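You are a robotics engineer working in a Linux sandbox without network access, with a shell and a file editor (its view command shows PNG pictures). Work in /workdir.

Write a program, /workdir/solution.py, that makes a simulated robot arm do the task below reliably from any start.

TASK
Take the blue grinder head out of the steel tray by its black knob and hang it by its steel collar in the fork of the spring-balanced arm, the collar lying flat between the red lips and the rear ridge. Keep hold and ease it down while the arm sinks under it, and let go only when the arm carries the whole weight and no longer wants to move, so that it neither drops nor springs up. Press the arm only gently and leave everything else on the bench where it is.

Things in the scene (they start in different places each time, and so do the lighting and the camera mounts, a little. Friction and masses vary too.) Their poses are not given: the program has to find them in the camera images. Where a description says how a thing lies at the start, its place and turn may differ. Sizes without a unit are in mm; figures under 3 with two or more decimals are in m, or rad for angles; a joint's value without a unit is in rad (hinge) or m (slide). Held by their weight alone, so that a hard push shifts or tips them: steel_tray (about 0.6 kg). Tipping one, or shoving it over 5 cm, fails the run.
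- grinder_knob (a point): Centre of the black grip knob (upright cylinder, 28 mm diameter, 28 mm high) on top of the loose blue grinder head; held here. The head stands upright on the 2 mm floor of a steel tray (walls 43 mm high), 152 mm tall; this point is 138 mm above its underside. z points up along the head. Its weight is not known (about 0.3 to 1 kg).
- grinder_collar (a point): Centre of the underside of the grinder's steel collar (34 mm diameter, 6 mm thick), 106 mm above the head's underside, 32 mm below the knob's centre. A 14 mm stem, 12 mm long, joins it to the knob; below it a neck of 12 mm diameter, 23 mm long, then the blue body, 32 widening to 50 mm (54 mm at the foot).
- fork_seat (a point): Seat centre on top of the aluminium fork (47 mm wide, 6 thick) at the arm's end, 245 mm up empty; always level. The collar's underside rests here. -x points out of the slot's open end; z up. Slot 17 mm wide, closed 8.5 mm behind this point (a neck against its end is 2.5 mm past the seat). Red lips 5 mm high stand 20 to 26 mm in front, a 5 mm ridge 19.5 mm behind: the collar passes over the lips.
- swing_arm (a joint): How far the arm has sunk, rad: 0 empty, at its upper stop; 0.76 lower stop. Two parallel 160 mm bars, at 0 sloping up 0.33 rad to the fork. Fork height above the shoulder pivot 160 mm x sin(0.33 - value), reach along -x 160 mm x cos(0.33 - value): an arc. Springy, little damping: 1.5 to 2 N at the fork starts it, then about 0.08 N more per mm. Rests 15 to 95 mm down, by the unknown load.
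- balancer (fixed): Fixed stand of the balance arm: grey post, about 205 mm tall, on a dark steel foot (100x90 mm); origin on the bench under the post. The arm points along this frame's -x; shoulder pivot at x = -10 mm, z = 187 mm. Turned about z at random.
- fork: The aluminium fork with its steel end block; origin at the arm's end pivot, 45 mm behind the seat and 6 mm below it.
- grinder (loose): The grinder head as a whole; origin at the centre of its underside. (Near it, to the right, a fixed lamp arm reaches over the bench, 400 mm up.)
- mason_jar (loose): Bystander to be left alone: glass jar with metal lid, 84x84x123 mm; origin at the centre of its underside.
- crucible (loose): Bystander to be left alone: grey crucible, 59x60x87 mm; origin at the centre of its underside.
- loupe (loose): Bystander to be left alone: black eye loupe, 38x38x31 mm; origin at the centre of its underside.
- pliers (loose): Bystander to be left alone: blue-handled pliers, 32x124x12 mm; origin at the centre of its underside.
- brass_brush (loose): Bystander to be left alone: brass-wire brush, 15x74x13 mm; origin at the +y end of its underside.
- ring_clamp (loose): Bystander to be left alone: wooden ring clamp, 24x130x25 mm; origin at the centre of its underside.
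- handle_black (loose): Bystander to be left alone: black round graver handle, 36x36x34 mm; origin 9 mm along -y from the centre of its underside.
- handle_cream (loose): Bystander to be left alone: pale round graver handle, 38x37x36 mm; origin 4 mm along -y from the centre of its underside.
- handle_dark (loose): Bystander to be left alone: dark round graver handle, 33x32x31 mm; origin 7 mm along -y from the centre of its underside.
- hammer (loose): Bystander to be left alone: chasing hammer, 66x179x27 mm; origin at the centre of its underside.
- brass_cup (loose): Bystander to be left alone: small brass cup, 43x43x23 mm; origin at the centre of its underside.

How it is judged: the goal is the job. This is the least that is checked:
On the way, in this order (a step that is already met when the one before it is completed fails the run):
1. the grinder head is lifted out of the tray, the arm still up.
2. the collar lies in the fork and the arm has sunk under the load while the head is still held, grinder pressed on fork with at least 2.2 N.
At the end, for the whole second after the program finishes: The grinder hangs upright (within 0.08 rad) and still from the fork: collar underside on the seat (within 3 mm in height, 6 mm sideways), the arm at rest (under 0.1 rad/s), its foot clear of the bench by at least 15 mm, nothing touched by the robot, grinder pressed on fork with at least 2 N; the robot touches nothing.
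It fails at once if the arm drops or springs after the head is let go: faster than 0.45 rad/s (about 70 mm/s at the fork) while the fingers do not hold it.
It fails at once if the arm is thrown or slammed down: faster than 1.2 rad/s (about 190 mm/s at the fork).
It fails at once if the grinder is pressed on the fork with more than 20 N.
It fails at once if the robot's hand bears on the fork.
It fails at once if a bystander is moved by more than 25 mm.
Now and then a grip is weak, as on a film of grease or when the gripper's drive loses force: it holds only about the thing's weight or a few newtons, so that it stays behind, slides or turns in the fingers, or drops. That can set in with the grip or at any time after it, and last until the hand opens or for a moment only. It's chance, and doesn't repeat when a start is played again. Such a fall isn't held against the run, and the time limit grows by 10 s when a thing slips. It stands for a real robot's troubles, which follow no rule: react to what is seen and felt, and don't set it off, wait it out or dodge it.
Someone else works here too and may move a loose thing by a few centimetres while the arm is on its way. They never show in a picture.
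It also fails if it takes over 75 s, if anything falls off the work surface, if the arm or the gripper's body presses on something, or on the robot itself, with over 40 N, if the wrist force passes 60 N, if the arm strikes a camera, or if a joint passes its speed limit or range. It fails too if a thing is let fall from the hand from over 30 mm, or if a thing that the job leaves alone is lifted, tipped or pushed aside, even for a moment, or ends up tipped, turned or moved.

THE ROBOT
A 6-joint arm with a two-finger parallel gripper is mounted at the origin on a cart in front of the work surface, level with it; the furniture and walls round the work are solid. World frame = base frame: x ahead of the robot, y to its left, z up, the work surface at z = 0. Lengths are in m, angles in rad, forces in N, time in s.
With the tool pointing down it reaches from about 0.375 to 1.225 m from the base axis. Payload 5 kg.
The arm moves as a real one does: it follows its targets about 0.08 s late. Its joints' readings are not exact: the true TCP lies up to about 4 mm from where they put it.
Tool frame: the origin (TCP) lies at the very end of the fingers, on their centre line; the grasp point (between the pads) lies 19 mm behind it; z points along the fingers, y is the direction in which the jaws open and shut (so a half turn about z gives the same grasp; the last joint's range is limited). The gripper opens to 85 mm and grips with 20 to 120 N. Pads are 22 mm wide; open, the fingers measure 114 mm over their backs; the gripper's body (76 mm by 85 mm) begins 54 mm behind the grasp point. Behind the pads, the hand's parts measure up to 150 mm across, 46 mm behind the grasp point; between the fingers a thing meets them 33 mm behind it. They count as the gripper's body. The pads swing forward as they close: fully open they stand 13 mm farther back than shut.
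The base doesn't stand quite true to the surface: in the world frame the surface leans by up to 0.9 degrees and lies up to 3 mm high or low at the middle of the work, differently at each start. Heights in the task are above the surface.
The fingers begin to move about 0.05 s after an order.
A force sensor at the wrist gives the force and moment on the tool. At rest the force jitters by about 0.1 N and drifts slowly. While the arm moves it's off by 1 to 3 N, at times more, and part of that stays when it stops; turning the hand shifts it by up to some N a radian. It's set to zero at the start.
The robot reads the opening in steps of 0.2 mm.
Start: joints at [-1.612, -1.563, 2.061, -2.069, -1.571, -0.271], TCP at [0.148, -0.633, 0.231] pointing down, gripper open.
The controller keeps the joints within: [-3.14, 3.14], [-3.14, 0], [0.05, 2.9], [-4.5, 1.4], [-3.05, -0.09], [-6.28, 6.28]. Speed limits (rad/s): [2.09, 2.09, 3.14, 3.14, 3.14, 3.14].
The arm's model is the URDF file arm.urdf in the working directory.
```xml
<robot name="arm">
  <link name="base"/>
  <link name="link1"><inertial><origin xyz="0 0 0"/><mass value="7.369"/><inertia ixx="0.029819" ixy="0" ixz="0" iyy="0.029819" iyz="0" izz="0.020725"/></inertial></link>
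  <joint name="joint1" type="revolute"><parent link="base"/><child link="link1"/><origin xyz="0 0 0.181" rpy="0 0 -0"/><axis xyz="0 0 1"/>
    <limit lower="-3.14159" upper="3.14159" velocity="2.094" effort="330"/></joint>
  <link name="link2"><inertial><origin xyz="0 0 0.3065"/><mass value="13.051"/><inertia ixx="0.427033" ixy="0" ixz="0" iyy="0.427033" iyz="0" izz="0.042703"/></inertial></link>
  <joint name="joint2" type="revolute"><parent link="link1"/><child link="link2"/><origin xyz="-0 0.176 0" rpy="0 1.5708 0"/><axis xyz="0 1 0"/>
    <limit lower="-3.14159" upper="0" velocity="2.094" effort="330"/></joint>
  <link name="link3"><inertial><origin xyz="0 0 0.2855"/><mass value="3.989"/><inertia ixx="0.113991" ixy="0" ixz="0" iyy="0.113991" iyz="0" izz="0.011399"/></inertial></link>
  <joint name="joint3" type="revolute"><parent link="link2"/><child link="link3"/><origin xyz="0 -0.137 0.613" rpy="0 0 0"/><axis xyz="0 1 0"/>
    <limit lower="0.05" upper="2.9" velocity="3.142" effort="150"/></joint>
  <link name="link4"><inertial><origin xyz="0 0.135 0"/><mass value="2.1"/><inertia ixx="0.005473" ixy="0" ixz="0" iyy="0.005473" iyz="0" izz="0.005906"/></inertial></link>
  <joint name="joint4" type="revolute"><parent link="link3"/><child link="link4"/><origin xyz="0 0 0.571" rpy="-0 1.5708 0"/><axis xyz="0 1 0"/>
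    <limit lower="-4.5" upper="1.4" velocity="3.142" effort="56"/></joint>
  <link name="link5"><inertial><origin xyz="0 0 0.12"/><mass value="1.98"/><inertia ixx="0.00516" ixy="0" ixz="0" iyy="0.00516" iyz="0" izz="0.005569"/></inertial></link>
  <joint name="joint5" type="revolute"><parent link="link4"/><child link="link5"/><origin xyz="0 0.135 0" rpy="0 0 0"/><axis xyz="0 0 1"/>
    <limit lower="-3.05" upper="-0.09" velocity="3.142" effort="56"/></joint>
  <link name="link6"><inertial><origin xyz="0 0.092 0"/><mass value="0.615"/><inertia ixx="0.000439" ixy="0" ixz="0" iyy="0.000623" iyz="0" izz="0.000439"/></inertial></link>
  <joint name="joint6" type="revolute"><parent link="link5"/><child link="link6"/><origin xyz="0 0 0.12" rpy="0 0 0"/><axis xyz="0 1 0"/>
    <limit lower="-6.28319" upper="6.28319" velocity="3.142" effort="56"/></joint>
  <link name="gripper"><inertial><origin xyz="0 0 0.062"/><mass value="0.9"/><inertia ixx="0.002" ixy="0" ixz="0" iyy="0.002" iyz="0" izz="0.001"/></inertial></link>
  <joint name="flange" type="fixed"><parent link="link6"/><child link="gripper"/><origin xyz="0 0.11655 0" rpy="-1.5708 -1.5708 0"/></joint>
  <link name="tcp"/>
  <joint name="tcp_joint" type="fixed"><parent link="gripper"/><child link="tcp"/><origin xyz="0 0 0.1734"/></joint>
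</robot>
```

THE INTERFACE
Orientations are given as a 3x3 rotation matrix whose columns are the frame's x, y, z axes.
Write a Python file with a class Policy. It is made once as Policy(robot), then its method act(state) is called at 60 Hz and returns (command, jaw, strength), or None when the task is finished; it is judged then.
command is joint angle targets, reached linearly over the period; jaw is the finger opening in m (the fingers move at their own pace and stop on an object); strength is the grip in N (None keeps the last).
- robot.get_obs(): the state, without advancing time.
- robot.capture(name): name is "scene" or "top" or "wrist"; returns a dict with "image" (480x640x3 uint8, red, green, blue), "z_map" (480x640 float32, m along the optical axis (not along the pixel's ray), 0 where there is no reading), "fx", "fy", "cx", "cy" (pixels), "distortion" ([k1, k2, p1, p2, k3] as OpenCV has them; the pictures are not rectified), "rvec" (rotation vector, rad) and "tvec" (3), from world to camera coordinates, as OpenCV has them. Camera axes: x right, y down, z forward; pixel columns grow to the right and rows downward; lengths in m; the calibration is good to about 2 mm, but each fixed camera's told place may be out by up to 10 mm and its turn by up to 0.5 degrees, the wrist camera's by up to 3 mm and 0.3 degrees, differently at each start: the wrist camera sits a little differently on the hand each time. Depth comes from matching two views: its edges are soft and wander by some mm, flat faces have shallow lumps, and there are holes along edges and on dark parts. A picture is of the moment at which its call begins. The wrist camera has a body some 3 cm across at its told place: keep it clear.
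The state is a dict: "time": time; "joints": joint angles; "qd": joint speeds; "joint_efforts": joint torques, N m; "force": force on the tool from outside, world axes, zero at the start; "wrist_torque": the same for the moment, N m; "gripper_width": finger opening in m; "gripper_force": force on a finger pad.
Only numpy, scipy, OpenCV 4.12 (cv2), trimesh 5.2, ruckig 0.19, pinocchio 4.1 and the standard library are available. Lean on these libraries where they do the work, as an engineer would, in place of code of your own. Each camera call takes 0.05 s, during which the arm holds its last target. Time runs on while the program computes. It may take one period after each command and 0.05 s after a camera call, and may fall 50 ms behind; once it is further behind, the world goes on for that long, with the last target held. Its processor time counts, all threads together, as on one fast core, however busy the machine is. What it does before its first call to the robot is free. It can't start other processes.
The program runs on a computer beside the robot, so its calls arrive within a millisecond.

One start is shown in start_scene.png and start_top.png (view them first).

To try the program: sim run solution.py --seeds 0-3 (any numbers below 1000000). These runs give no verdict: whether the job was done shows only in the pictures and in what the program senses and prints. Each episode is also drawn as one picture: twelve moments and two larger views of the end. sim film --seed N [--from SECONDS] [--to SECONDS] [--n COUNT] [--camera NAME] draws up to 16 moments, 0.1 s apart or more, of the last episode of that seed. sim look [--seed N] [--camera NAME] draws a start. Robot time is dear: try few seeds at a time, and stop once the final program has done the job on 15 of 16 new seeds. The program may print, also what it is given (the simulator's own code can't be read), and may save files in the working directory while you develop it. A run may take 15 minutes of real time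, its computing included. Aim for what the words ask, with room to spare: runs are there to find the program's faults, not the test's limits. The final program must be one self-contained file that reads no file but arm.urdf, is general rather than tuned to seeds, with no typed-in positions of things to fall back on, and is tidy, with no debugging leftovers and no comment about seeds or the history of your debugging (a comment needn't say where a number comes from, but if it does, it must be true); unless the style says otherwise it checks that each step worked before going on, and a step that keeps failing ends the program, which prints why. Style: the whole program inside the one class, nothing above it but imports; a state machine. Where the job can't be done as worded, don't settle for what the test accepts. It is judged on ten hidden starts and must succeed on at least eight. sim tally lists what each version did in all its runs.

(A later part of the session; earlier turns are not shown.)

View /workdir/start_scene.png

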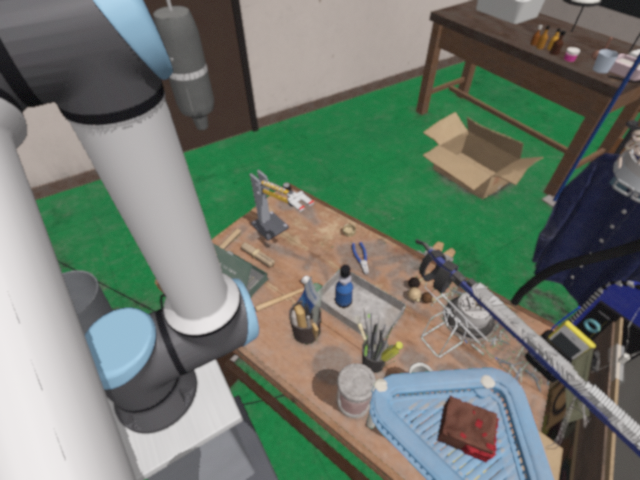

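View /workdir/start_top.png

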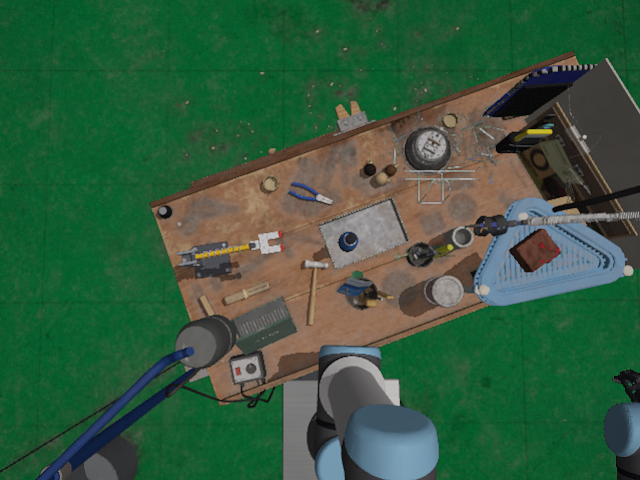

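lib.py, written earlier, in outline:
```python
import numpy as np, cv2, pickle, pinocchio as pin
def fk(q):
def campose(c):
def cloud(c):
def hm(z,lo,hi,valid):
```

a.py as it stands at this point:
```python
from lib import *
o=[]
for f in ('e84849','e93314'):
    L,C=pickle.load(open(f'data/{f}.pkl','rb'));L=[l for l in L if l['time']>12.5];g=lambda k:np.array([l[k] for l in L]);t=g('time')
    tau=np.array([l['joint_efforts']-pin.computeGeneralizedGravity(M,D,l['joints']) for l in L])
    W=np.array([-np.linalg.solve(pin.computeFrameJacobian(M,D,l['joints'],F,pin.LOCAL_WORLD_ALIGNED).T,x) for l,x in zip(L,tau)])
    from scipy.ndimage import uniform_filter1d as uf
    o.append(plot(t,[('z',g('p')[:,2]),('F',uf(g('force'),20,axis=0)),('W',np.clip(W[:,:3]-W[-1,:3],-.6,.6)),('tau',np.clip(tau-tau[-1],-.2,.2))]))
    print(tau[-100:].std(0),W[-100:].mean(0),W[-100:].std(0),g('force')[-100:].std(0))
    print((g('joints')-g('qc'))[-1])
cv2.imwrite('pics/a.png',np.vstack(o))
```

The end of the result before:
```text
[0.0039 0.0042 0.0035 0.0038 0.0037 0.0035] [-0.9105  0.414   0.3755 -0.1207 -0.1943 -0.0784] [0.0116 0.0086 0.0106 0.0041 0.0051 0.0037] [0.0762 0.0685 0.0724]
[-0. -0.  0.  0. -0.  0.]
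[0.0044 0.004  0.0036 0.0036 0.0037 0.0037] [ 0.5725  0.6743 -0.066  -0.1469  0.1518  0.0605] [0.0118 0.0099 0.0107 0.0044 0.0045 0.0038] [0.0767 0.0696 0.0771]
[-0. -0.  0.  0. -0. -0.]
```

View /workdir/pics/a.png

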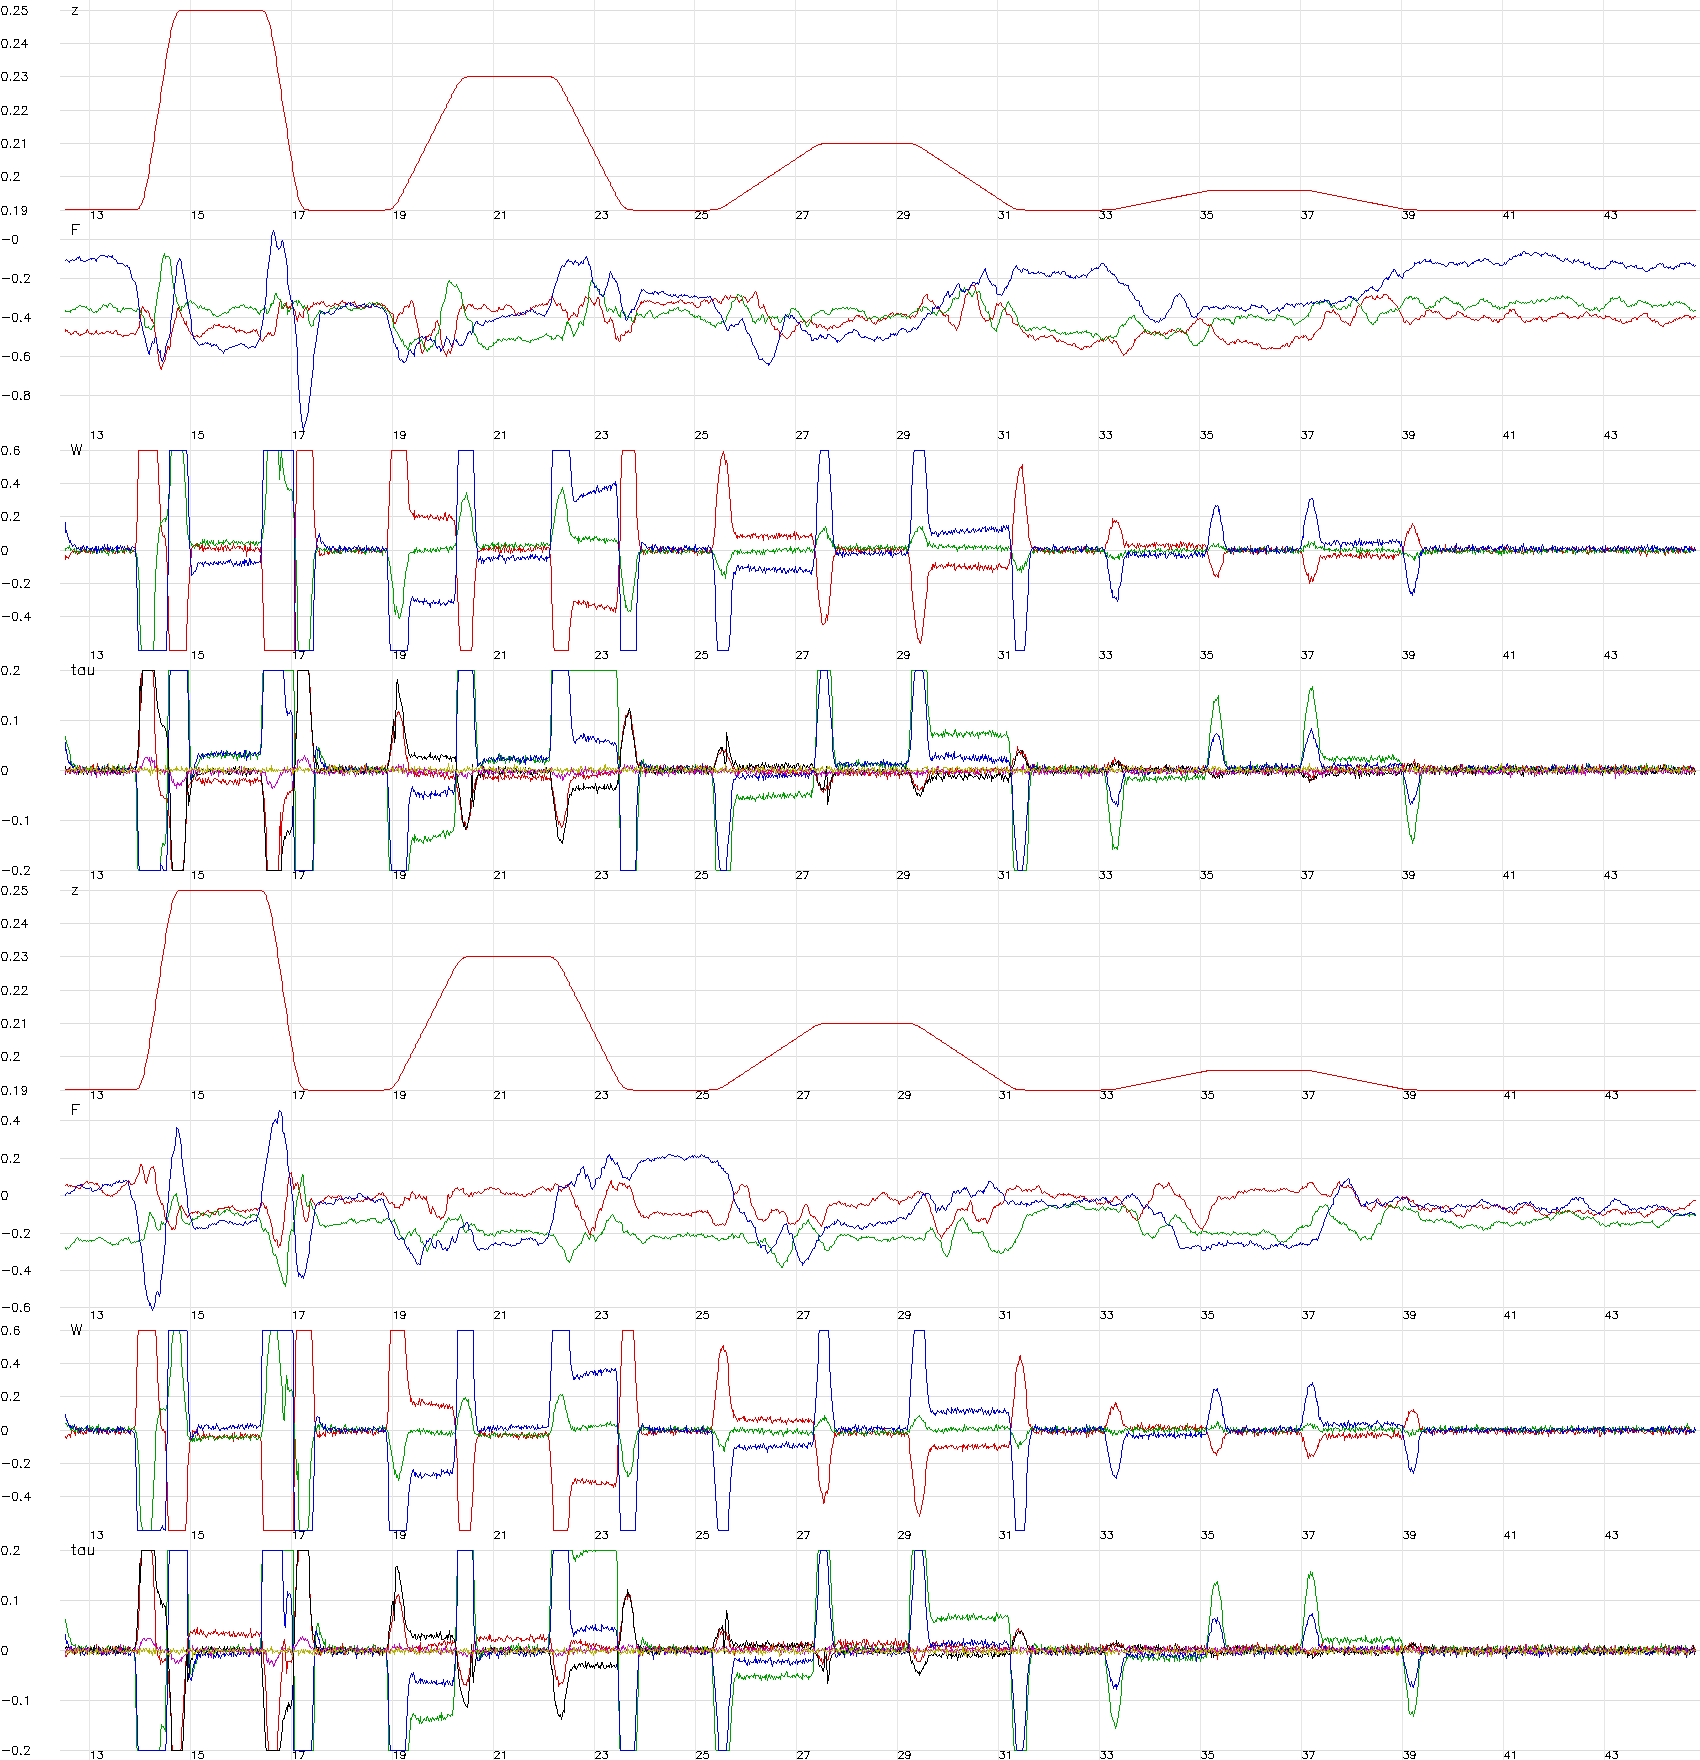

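```bash
cd /workdir; cat > a.py <<'E'
from lib import *
def reg(q):
    g0=M.gravity.linear.copy();cols=[]
    for e in np.eye(3)[:2]:
        M.gravity.linear=e*9.81;cols.append(pin.computeGeneralizedGravity(M,D,q).copy())
    M.gravity.linear=g0
    Y=pin.computeJointTorqueRegressor(M,D,q,np.zeros(6),np.zeros(6))
    dG=pin.computeGeneralizedGravityDerivatives(M,D,q)
    return np.c_[np.array(cols).T,Y[:,50:54],dG[:,1:5]]
for f in ('e84849','e93314'):
    L,C=pickle.load(open(f'data/{f}.pkl','rb'));g=lambda k:np.array([l[k] for l in L]);t=g('time');qc=g('qc')
    mv=np.r_[0,np.abs(np.diff(qc,axis=0)).max(1)>1e-9];ends=[i for i in range(25,len(L)-1) if mv[i+1] and not mv[i-25:i].any()]
    A=[];b=[];J=[]
    for i in ends:
        q=g('joints')[i-5:i].mean(0);A.append(reg(q));b.append(g('joint_efforts')[i-5:i].mean(0)-pin.computeGeneralizedGravity(M,D,q));J.append(pin.computeFrameJacobian(M,D,q,F,pin.LOCAL_WORLD_ALIGNED))
    A=np.array(A);b=np.array(b)
    for n in (2,6,10):
        x=np.linalg.lstsq(A[...,:n].reshape(-1,n),b.ravel(),rcond=1e-6)[0];r=b-A[...,:n]@x
        print(n,x,r.std(0));print(np.array([np.linalg.solve(j.T,e)[2] for j,e in zip(J,r)]))
    # damping, armature
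    from scipy.signal import savgol_filter
    Q=g('joints');V=g('qd');Acc=savgol_filter(V,5,2,deriv=1,delta=1/60,axis=0)
    R=np.array([l['joint_efforts']-pin.rnea(M,D,l['joints'],v,a)-reg(l['joints'])@x for l,v,a in zip(L,V,Acc)])
    for j in range(6):
        B=np.c_[V[:,j],Acc[:,j],np.tanh(V[:,j]/.005)];y=np.linalg.lstsq(B,R[:,j],rcond=None)[0];print(j,y,R[:,j].std(),(R[:,j]-B@y).std())
    c=C['g0'];P=cloud(c)[c['z_map']>0];P=P[abs(P[:,2])<.012]
    for k in range(5):
        w=np.linalg.lstsq(np.c_[P[:,:2]-[.55,0],np.ones(len(P))],P[:,2],rcond=None)[0];r=P[:,2]-np.c_[P[:,:2]-[.55,0],np.ones(len(P))]@w;P=P[abs(r)<2*r.std()]
    print('plane',w,r.std())
E
python3 a.py
```

```text
2 [-0.0091 -0.0019] [0.0619 0.0581 0.0204 0.0044 0.0084 0.0015]
[ 0.1473  0.1461 -0.0007 -0.0056 -0.0032 -0.0006 -0.0022 -0.0051  0.0089  0.0114  0.0431  0.0425  0.0211  0.0199  0.0377  0.0377  0.0273  0.0313  0.036
  0.0351  0.0336  0.0392  0.0422  0.0387  0.0353  0.0322]
6 [-0.0092 -0.0018  0.0031 -0.0002  0.0091  0.0048] [0.0605 0.0463 0.0307 0.0142 0.002  0.0015]
[ 0.1228  0.1217 -0.0275 -0.0324 -0.0289 -0.0263 -0.0274 -0.0304 -0.0145 -0.012   0.0223  0.0217 -0.0019 -0.0031  0.0168  0.0169  0.005   0.009   0.0152
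  0.0143  0.012   0.0176  0.0214  0.0179  0.0142  0.0112]
10 [-0.0128 -0.001  -0.0021 -0.     -0.0076  0.0001  0.004  -0.0005 -0.0006  0.0058] [0.0034 0.0052 0.0026 0.0013 0.0013 0.0015]
[-0.0022 -0.0033  0.003  -0.0019 -0.0065 -0.0039 -0.007  -0.0099 -0.0108 -0.0084  0.0077  0.0071 -0.0008 -0.002   0.0022  0.0023  0.001   0.0051  0.0006
 -0.0003  0.0028  0.0084  0.0067  0.0033  0.0012 -0.0018]
0 [ 5.3335  5.1602 -0.0298] 1.6210356045443395 0.08082243944713581
1 [ 5.5626  5.1717 -0.0105] 1.0934576963260425 0.10511499772715288
2 [ 1.8817  2.0186 -0.0085] 0.31670618569695724 0.06720594123891381
3 [ 0.4667  0.6636 -0.0007] 0.17994993794168987 0.01182151658518831
4 [ 0.4499  0.642  -0.0015] 0.07167084983403196 0.01146934625934982
5 [ 0.4448  0.6656 -0.0022] 0.2543184692488054 0.008753483245712427
plane [-0.0114 -0.0081  0.0029] 0.0009507315645291071
2 [0.0062 0.0098] [0.0678 0.0661 0.0247 0.0061 0.0074 0.0015]
[ 0.171   0.17   -0.0028 -0.0051 -0.0072 -0.0045 -0.0043  0.0008  0.0175  0.0197  0.0379  0.0385  0.0185  0.0198  0.0319  0.0305  0.0181  0.0177  0.0396
  0.0373  0.033   0.0285  0.0203  0.0178  0.0333  0.0346]
6 [ 0.006   0.0099  0.0039 -0.0002  0.011   0.0052] [0.0652 0.0529 0.0352 0.0166 0.0023 0.0016]
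[ 0.1383  0.1374 -0.0361 -0.0384 -0.0389 -0.0362 -0.0354 -0.0304 -0.0121 -0.0099  0.0115  0.0121 -0.0106 -0.0093  0.0055  0.0041 -0.0101 -0.0105  0.0133
  0.0109  0.0057  0.0012 -0.006  -0.0086  0.0067  0.0079]
10 [ 0.0022  0.0104 -0.0016  0.0002 -0.0079 -0.0002  0.0042 -0.0004 -0.0012  0.0061] [0.0023 0.0041 0.0026 0.002  0.0018 0.0015]
[-0.0007 -0.0016 -0.0005 -0.0028 -0.0091 -0.0064 -0.0087 -0.0036  0.0002  0.0024  0.0081  0.0087 -0.0005  0.0008  0.0021  0.0007 -0.0044 -0.0048  0.0098
  0.0075  0.0068  0.0024 -0.0095 -0.012   0.0046  0.0059]
0 [ 5.3094  5.1611 -0.0254] 1.60416272071571 0.0826041635756109
1 [ 5.5686  5.1658 -0.0099] 1.017271638379431 0.10688552387201489
2 [ 1.8716  2.0191 -0.0068] 0.3136896494311273 0.0672166585485271
3 [ 0.4684  0.6631 -0.001 ] 0.16844454737236697 0.011536616772635832
4 [ 0.4506  0.641  -0.0009] 0.06660368594735966 0.01123070288170011
5 [ 0.448   0.6655 -0.0023] 0.21241860085110054 0.008570279649351522
plane [ 0.0002  0.0035 -0.001 ] 0.0008590011082880248
```

```bash
cd /workdir; cat > a.py <<'E'
from lib import *
from scipy.optimize import least_squares
def rays(c,uv):
    K=np.array([[c['fx'],0,c['cx']],[0,c['fy'],c['cy']],[0,0,1]])
    n=cv2.undistortPoints(np.array(uv,float).reshape(-1,1,2),K,np.array(c['distortion'])).reshape(-1,2)
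    T=campose(c);return T[:3,3],np.c_[n,np.ones(len(n))]@T[:3,:3].T
def proj(c,P):
    K=np.array([[c['fx'],0,c['cx']],[0,c['fy'],c['cy']],[0,0,1]])
    return cv2.projectPoints(P.reshape(-1,3),np.array(c['rvec']),np.array(c['tvec']),K,np.array(c['distortion']))[0].reshape(P.shape[:-1]+(2,))
rows=[];prof=[]
for f in ('e84849','e93314'):
    L,C=pickle.load(open(f'data/{f}.pkl','rb'));R=[];row=[]
    for k in ('f0','f1','f2'):
        c=C[k];im=c['image'].astype(np.float32);r,g,b=im.transpose(2,0,1);P=cloud(c)
        m=((r-np.maximum(g,b))/(r+20)>.45)&(abs(P[...,2]-.245)<.1)|((r-np.maximum(g,b))/(r+20)>.45)&(c['z_map']==0)
        m=((r-np.maximum(g,b))/(r+20)>.45)
        n,lab,st,cen=cv2.connectedComponentsWithStats(m.astype(np.uint8));idx=[i for i in range(1,n) if st[i,4]>100 and np.median(P[lab==i][:,2])>.2]
        idx.sort(key=lambda i:cen[i,0]);o,d=rays(c,cen[idx]);R.append((o,d))
        zl=np.median(P[np.isin(lab,idx)][:,2]);X=o+d*((zl-o[2])/d[:,2])[:,None];e=X[1]-X[0];e/=np.linalg.norm(e);fw=np.array([-e[1],e[0],0])
        loc=(P-X.mean(0))@np.c_[fw,e,[0,0,1]];pl=(abs(loc[...,0]+.018)<.01)&(abs(abs(loc[...,1])-.016)<.004)&(abs(loc[...,2])<.01)
        zs=np.median(P[pl][:,2]);X=o+d*((zs+.0025-o[2])/d[:,2])[:,None]
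        print(k,st[idx,4],'zlip',round(zl,4),'zs',round(zs,4),X.mean(0),np.linalg.norm(X[1]-X[0]).round(4),np.arctan2(fw[1],fw[0]).round(4))
        seat=X.mean(0)-.023*fw;seat[2]=zs
        gx,gy=np.meshgrid(np.linspace(-.04,.04,401),np.linspace(.04,-.07,551));G=seat+gx[...,None]*e+gy[...,None]*fw
        uv=proj(c,G).astype(np.float32);w=cv2.remap(c['image'][...,::-1].copy(),uv[...,0],uv[...,1],cv2.INTER_LINEAR)
        for y in (-.0235,-.0085,.0085,.0235): cv2.line(w,(int(200+y*5000),0),(int(200+y*5000),550),(255,0,0))
        for x in (.026,.02,0,-.0085,-.0195): cv2.line(w,(0,int(200-x*5000)),(400,int(200-x*5000)),(255,0,0))
        row.append(w)
    for j in range(2):
        A=sum(np.eye(3)-np.outer(d[j],d[j])/(d[j]@d[j]) for o,d in R);b=sum((np.eye(3)-np.outer(d[j],d[j])/(d[j]@d[j]))@o for o,d in R);print('tri',np.linalg.solve(A,b))
    for k in ('g0','g1'):
        c=C[k];P=cloud(c)[c['z_map']>0];P=P[(np.linalg.norm(P[:,:2]-c['p'][:2],axis=1)<.045)&(P[:,2]<.165)]
        top=np.median(P[P[:,2]>np.percentile(P[:,2],97)-.003][:,2])
        S=P[(P[:,2]>top-.025)&(P[:,2]<top-.004)];B=P[(P[:,2]>top-.135)&(P[:,2]<top-.11)&(np.linalg.norm(P[:,:2]-S[:,:2].mean(0),axis=1)<.035)]
        x=least_squares(lambda x:np.linalg.norm(S[:,:2]-x,axis=1)-.014,c['p'][:2],loss='cauchy',f_scale=.001).x
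        xb=least_squares(lambda x:np.linalg.norm(B[:,:2]-x,axis=1)-.025,x,loss='cauchy',f_scale=.001).x
        print(k,top,x,xb,P[P[:,2]>top-.002].mean(0))
        im=np.zeros((551,200,3),np.uint8);rr=np.linalg.norm(P[:,:2]-x,axis=1);hh=P[:,2]-top+.152;ok=(hh>-.004)&(hh<.157)
        for z in np.arange(0,.16,.01):cv2.line(im,(0,int(535-z*3400)),(200,int(535-z*3400)),(70,70,70))
        for z in np.arange(0,.05,.01):cv2.line(im,(int(z*3400),0),(int(z*3400),550),(70,70,70))
        im[(535-hh[ok]*3400).astype(int),(rr[ok]*3400).astype(int)]=255;row.append(im)
    rows.append(np.hstack(row))
cv2.imwrite('pics/a.png',np.vstack(rows))
E
python3 a.py
```

View /workdir/pics/a.png

```text
f0 [395 390] zlip 0.2516 zs 0.2474 [0.4952 0.1161 0.2499] 0.0318 -1.7692
f1 [687 714] zlip 0.2515 zs 0.2473 [0.4954 0.1163 0.2498] 0.0319 -1.7648
f2 [524 525] zlip 0.2509 zs 0.2469 [0.4951 0.1164 0.2494] 0.0319 -1.7782
tri [0.5112 0.1137 0.2489]
tri [0.4796 0.1195 0.2496]
g0 0.15586011998899962 [ 0.5758 -0.0761] [ 0.5746 -0.0769] [ 0.5746 -0.0786  0.1558]
Traceback (most recent call last):
  File "/workdir/a.py", line 41, in <module>
    im[(535-hh[ok]*3400).astype(int),(rr[ok]*3400).astype(int)]=255;row.append(im)
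    ~~^^^^^^^^^^^^^^^^^^^^^^^^^^^^^^^^^^^^^^^^^^^^^^^^^^^^^^^^^
IndexError: index 202 is out of bounds for axis 1 with size 200
```

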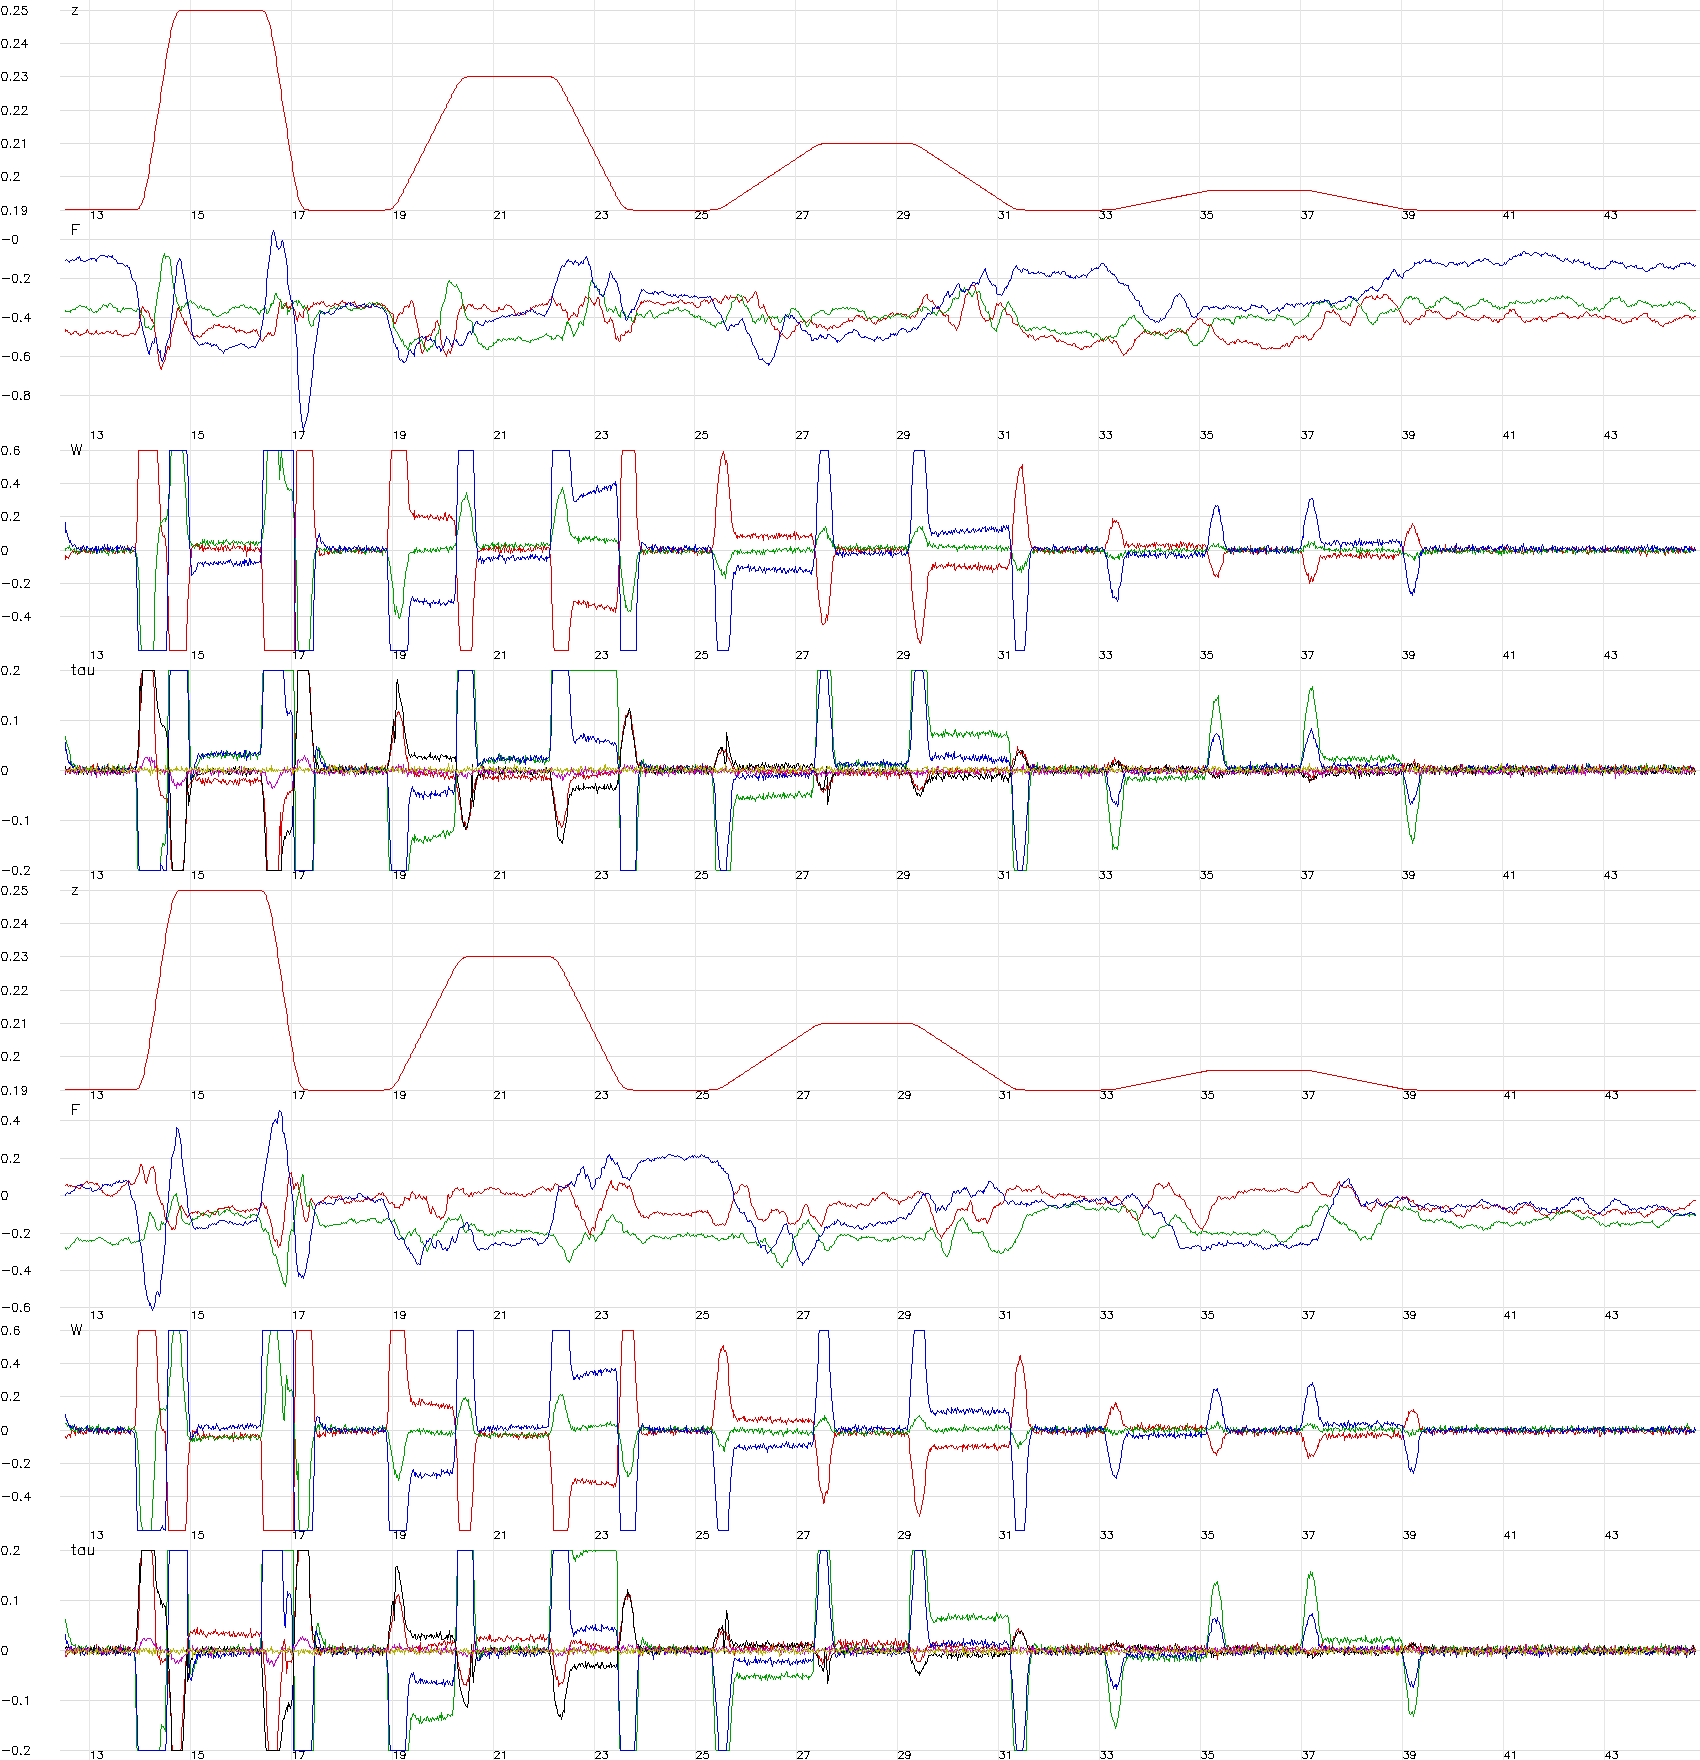

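```bash
cd /workdir; sed -i 's/ok=(hh>-.004)&(hh<.157)/ok=(hh>-.004)\&(hh<.157)\&(rr<.05)/' a.py; python3 a.py
```

View /workdir/pics/a.png

```text
f0 [395 390] zlip 0.2516 zs 0.2474 [0.4952 0.1161 0.2499] 0.0318 -1.7692
f1 [687 714] zlip 0.2515 zs 0.2473 [0.4954 0.1163 0.2498] 0.0319 -1.7648
f2 [524 525] zlip 0.2509 zs 0.2469 [0.4951 0.1164 0.2494] 0.0319 -1.7782
tri [0.5112 0.1137 0.2489]
tri [0.4796 0.1195 0.2496]
g0 0.15586011998899962 [ 0.5758 -0.0761] [ 0.5746 -0.0769] [ 0.5746 -0.0786  0.1558]
g1 0.1558620660435574 [ 0.5636 -0.1   ] [ 0.5751 -0.0766] [ 0.5742 -0.0782  0.1559]
f0 [360 380] zlip 0.2494 zs 0.2457 [0.4911 0.1409 0.2482] 0.0322 -1.4742
f1 [649 625] zlip 0.2498 zs 0.2459 [0.4914 0.1409 0.2484] 0.0323 -1.4756
f2 [470 499] zlip 0.2492 zs 0.2455 [0.4911 0.1412 0.248 ] 0.0323 -1.4736
tri [0.5072 0.1421 0.2486]
tri [0.4751 0.1393 0.2484]
g0 0.15294740407364885 [ 0.5572 -0.0326] [ 0.5568 -0.0329] [ 0.5564 -0.0347  0.1529]
g1 0.15330712086148224 [ 0.5571 -0.032 ] [ 0.5574 -0.0322] [ 0.557  -0.0346  0.1534]
```

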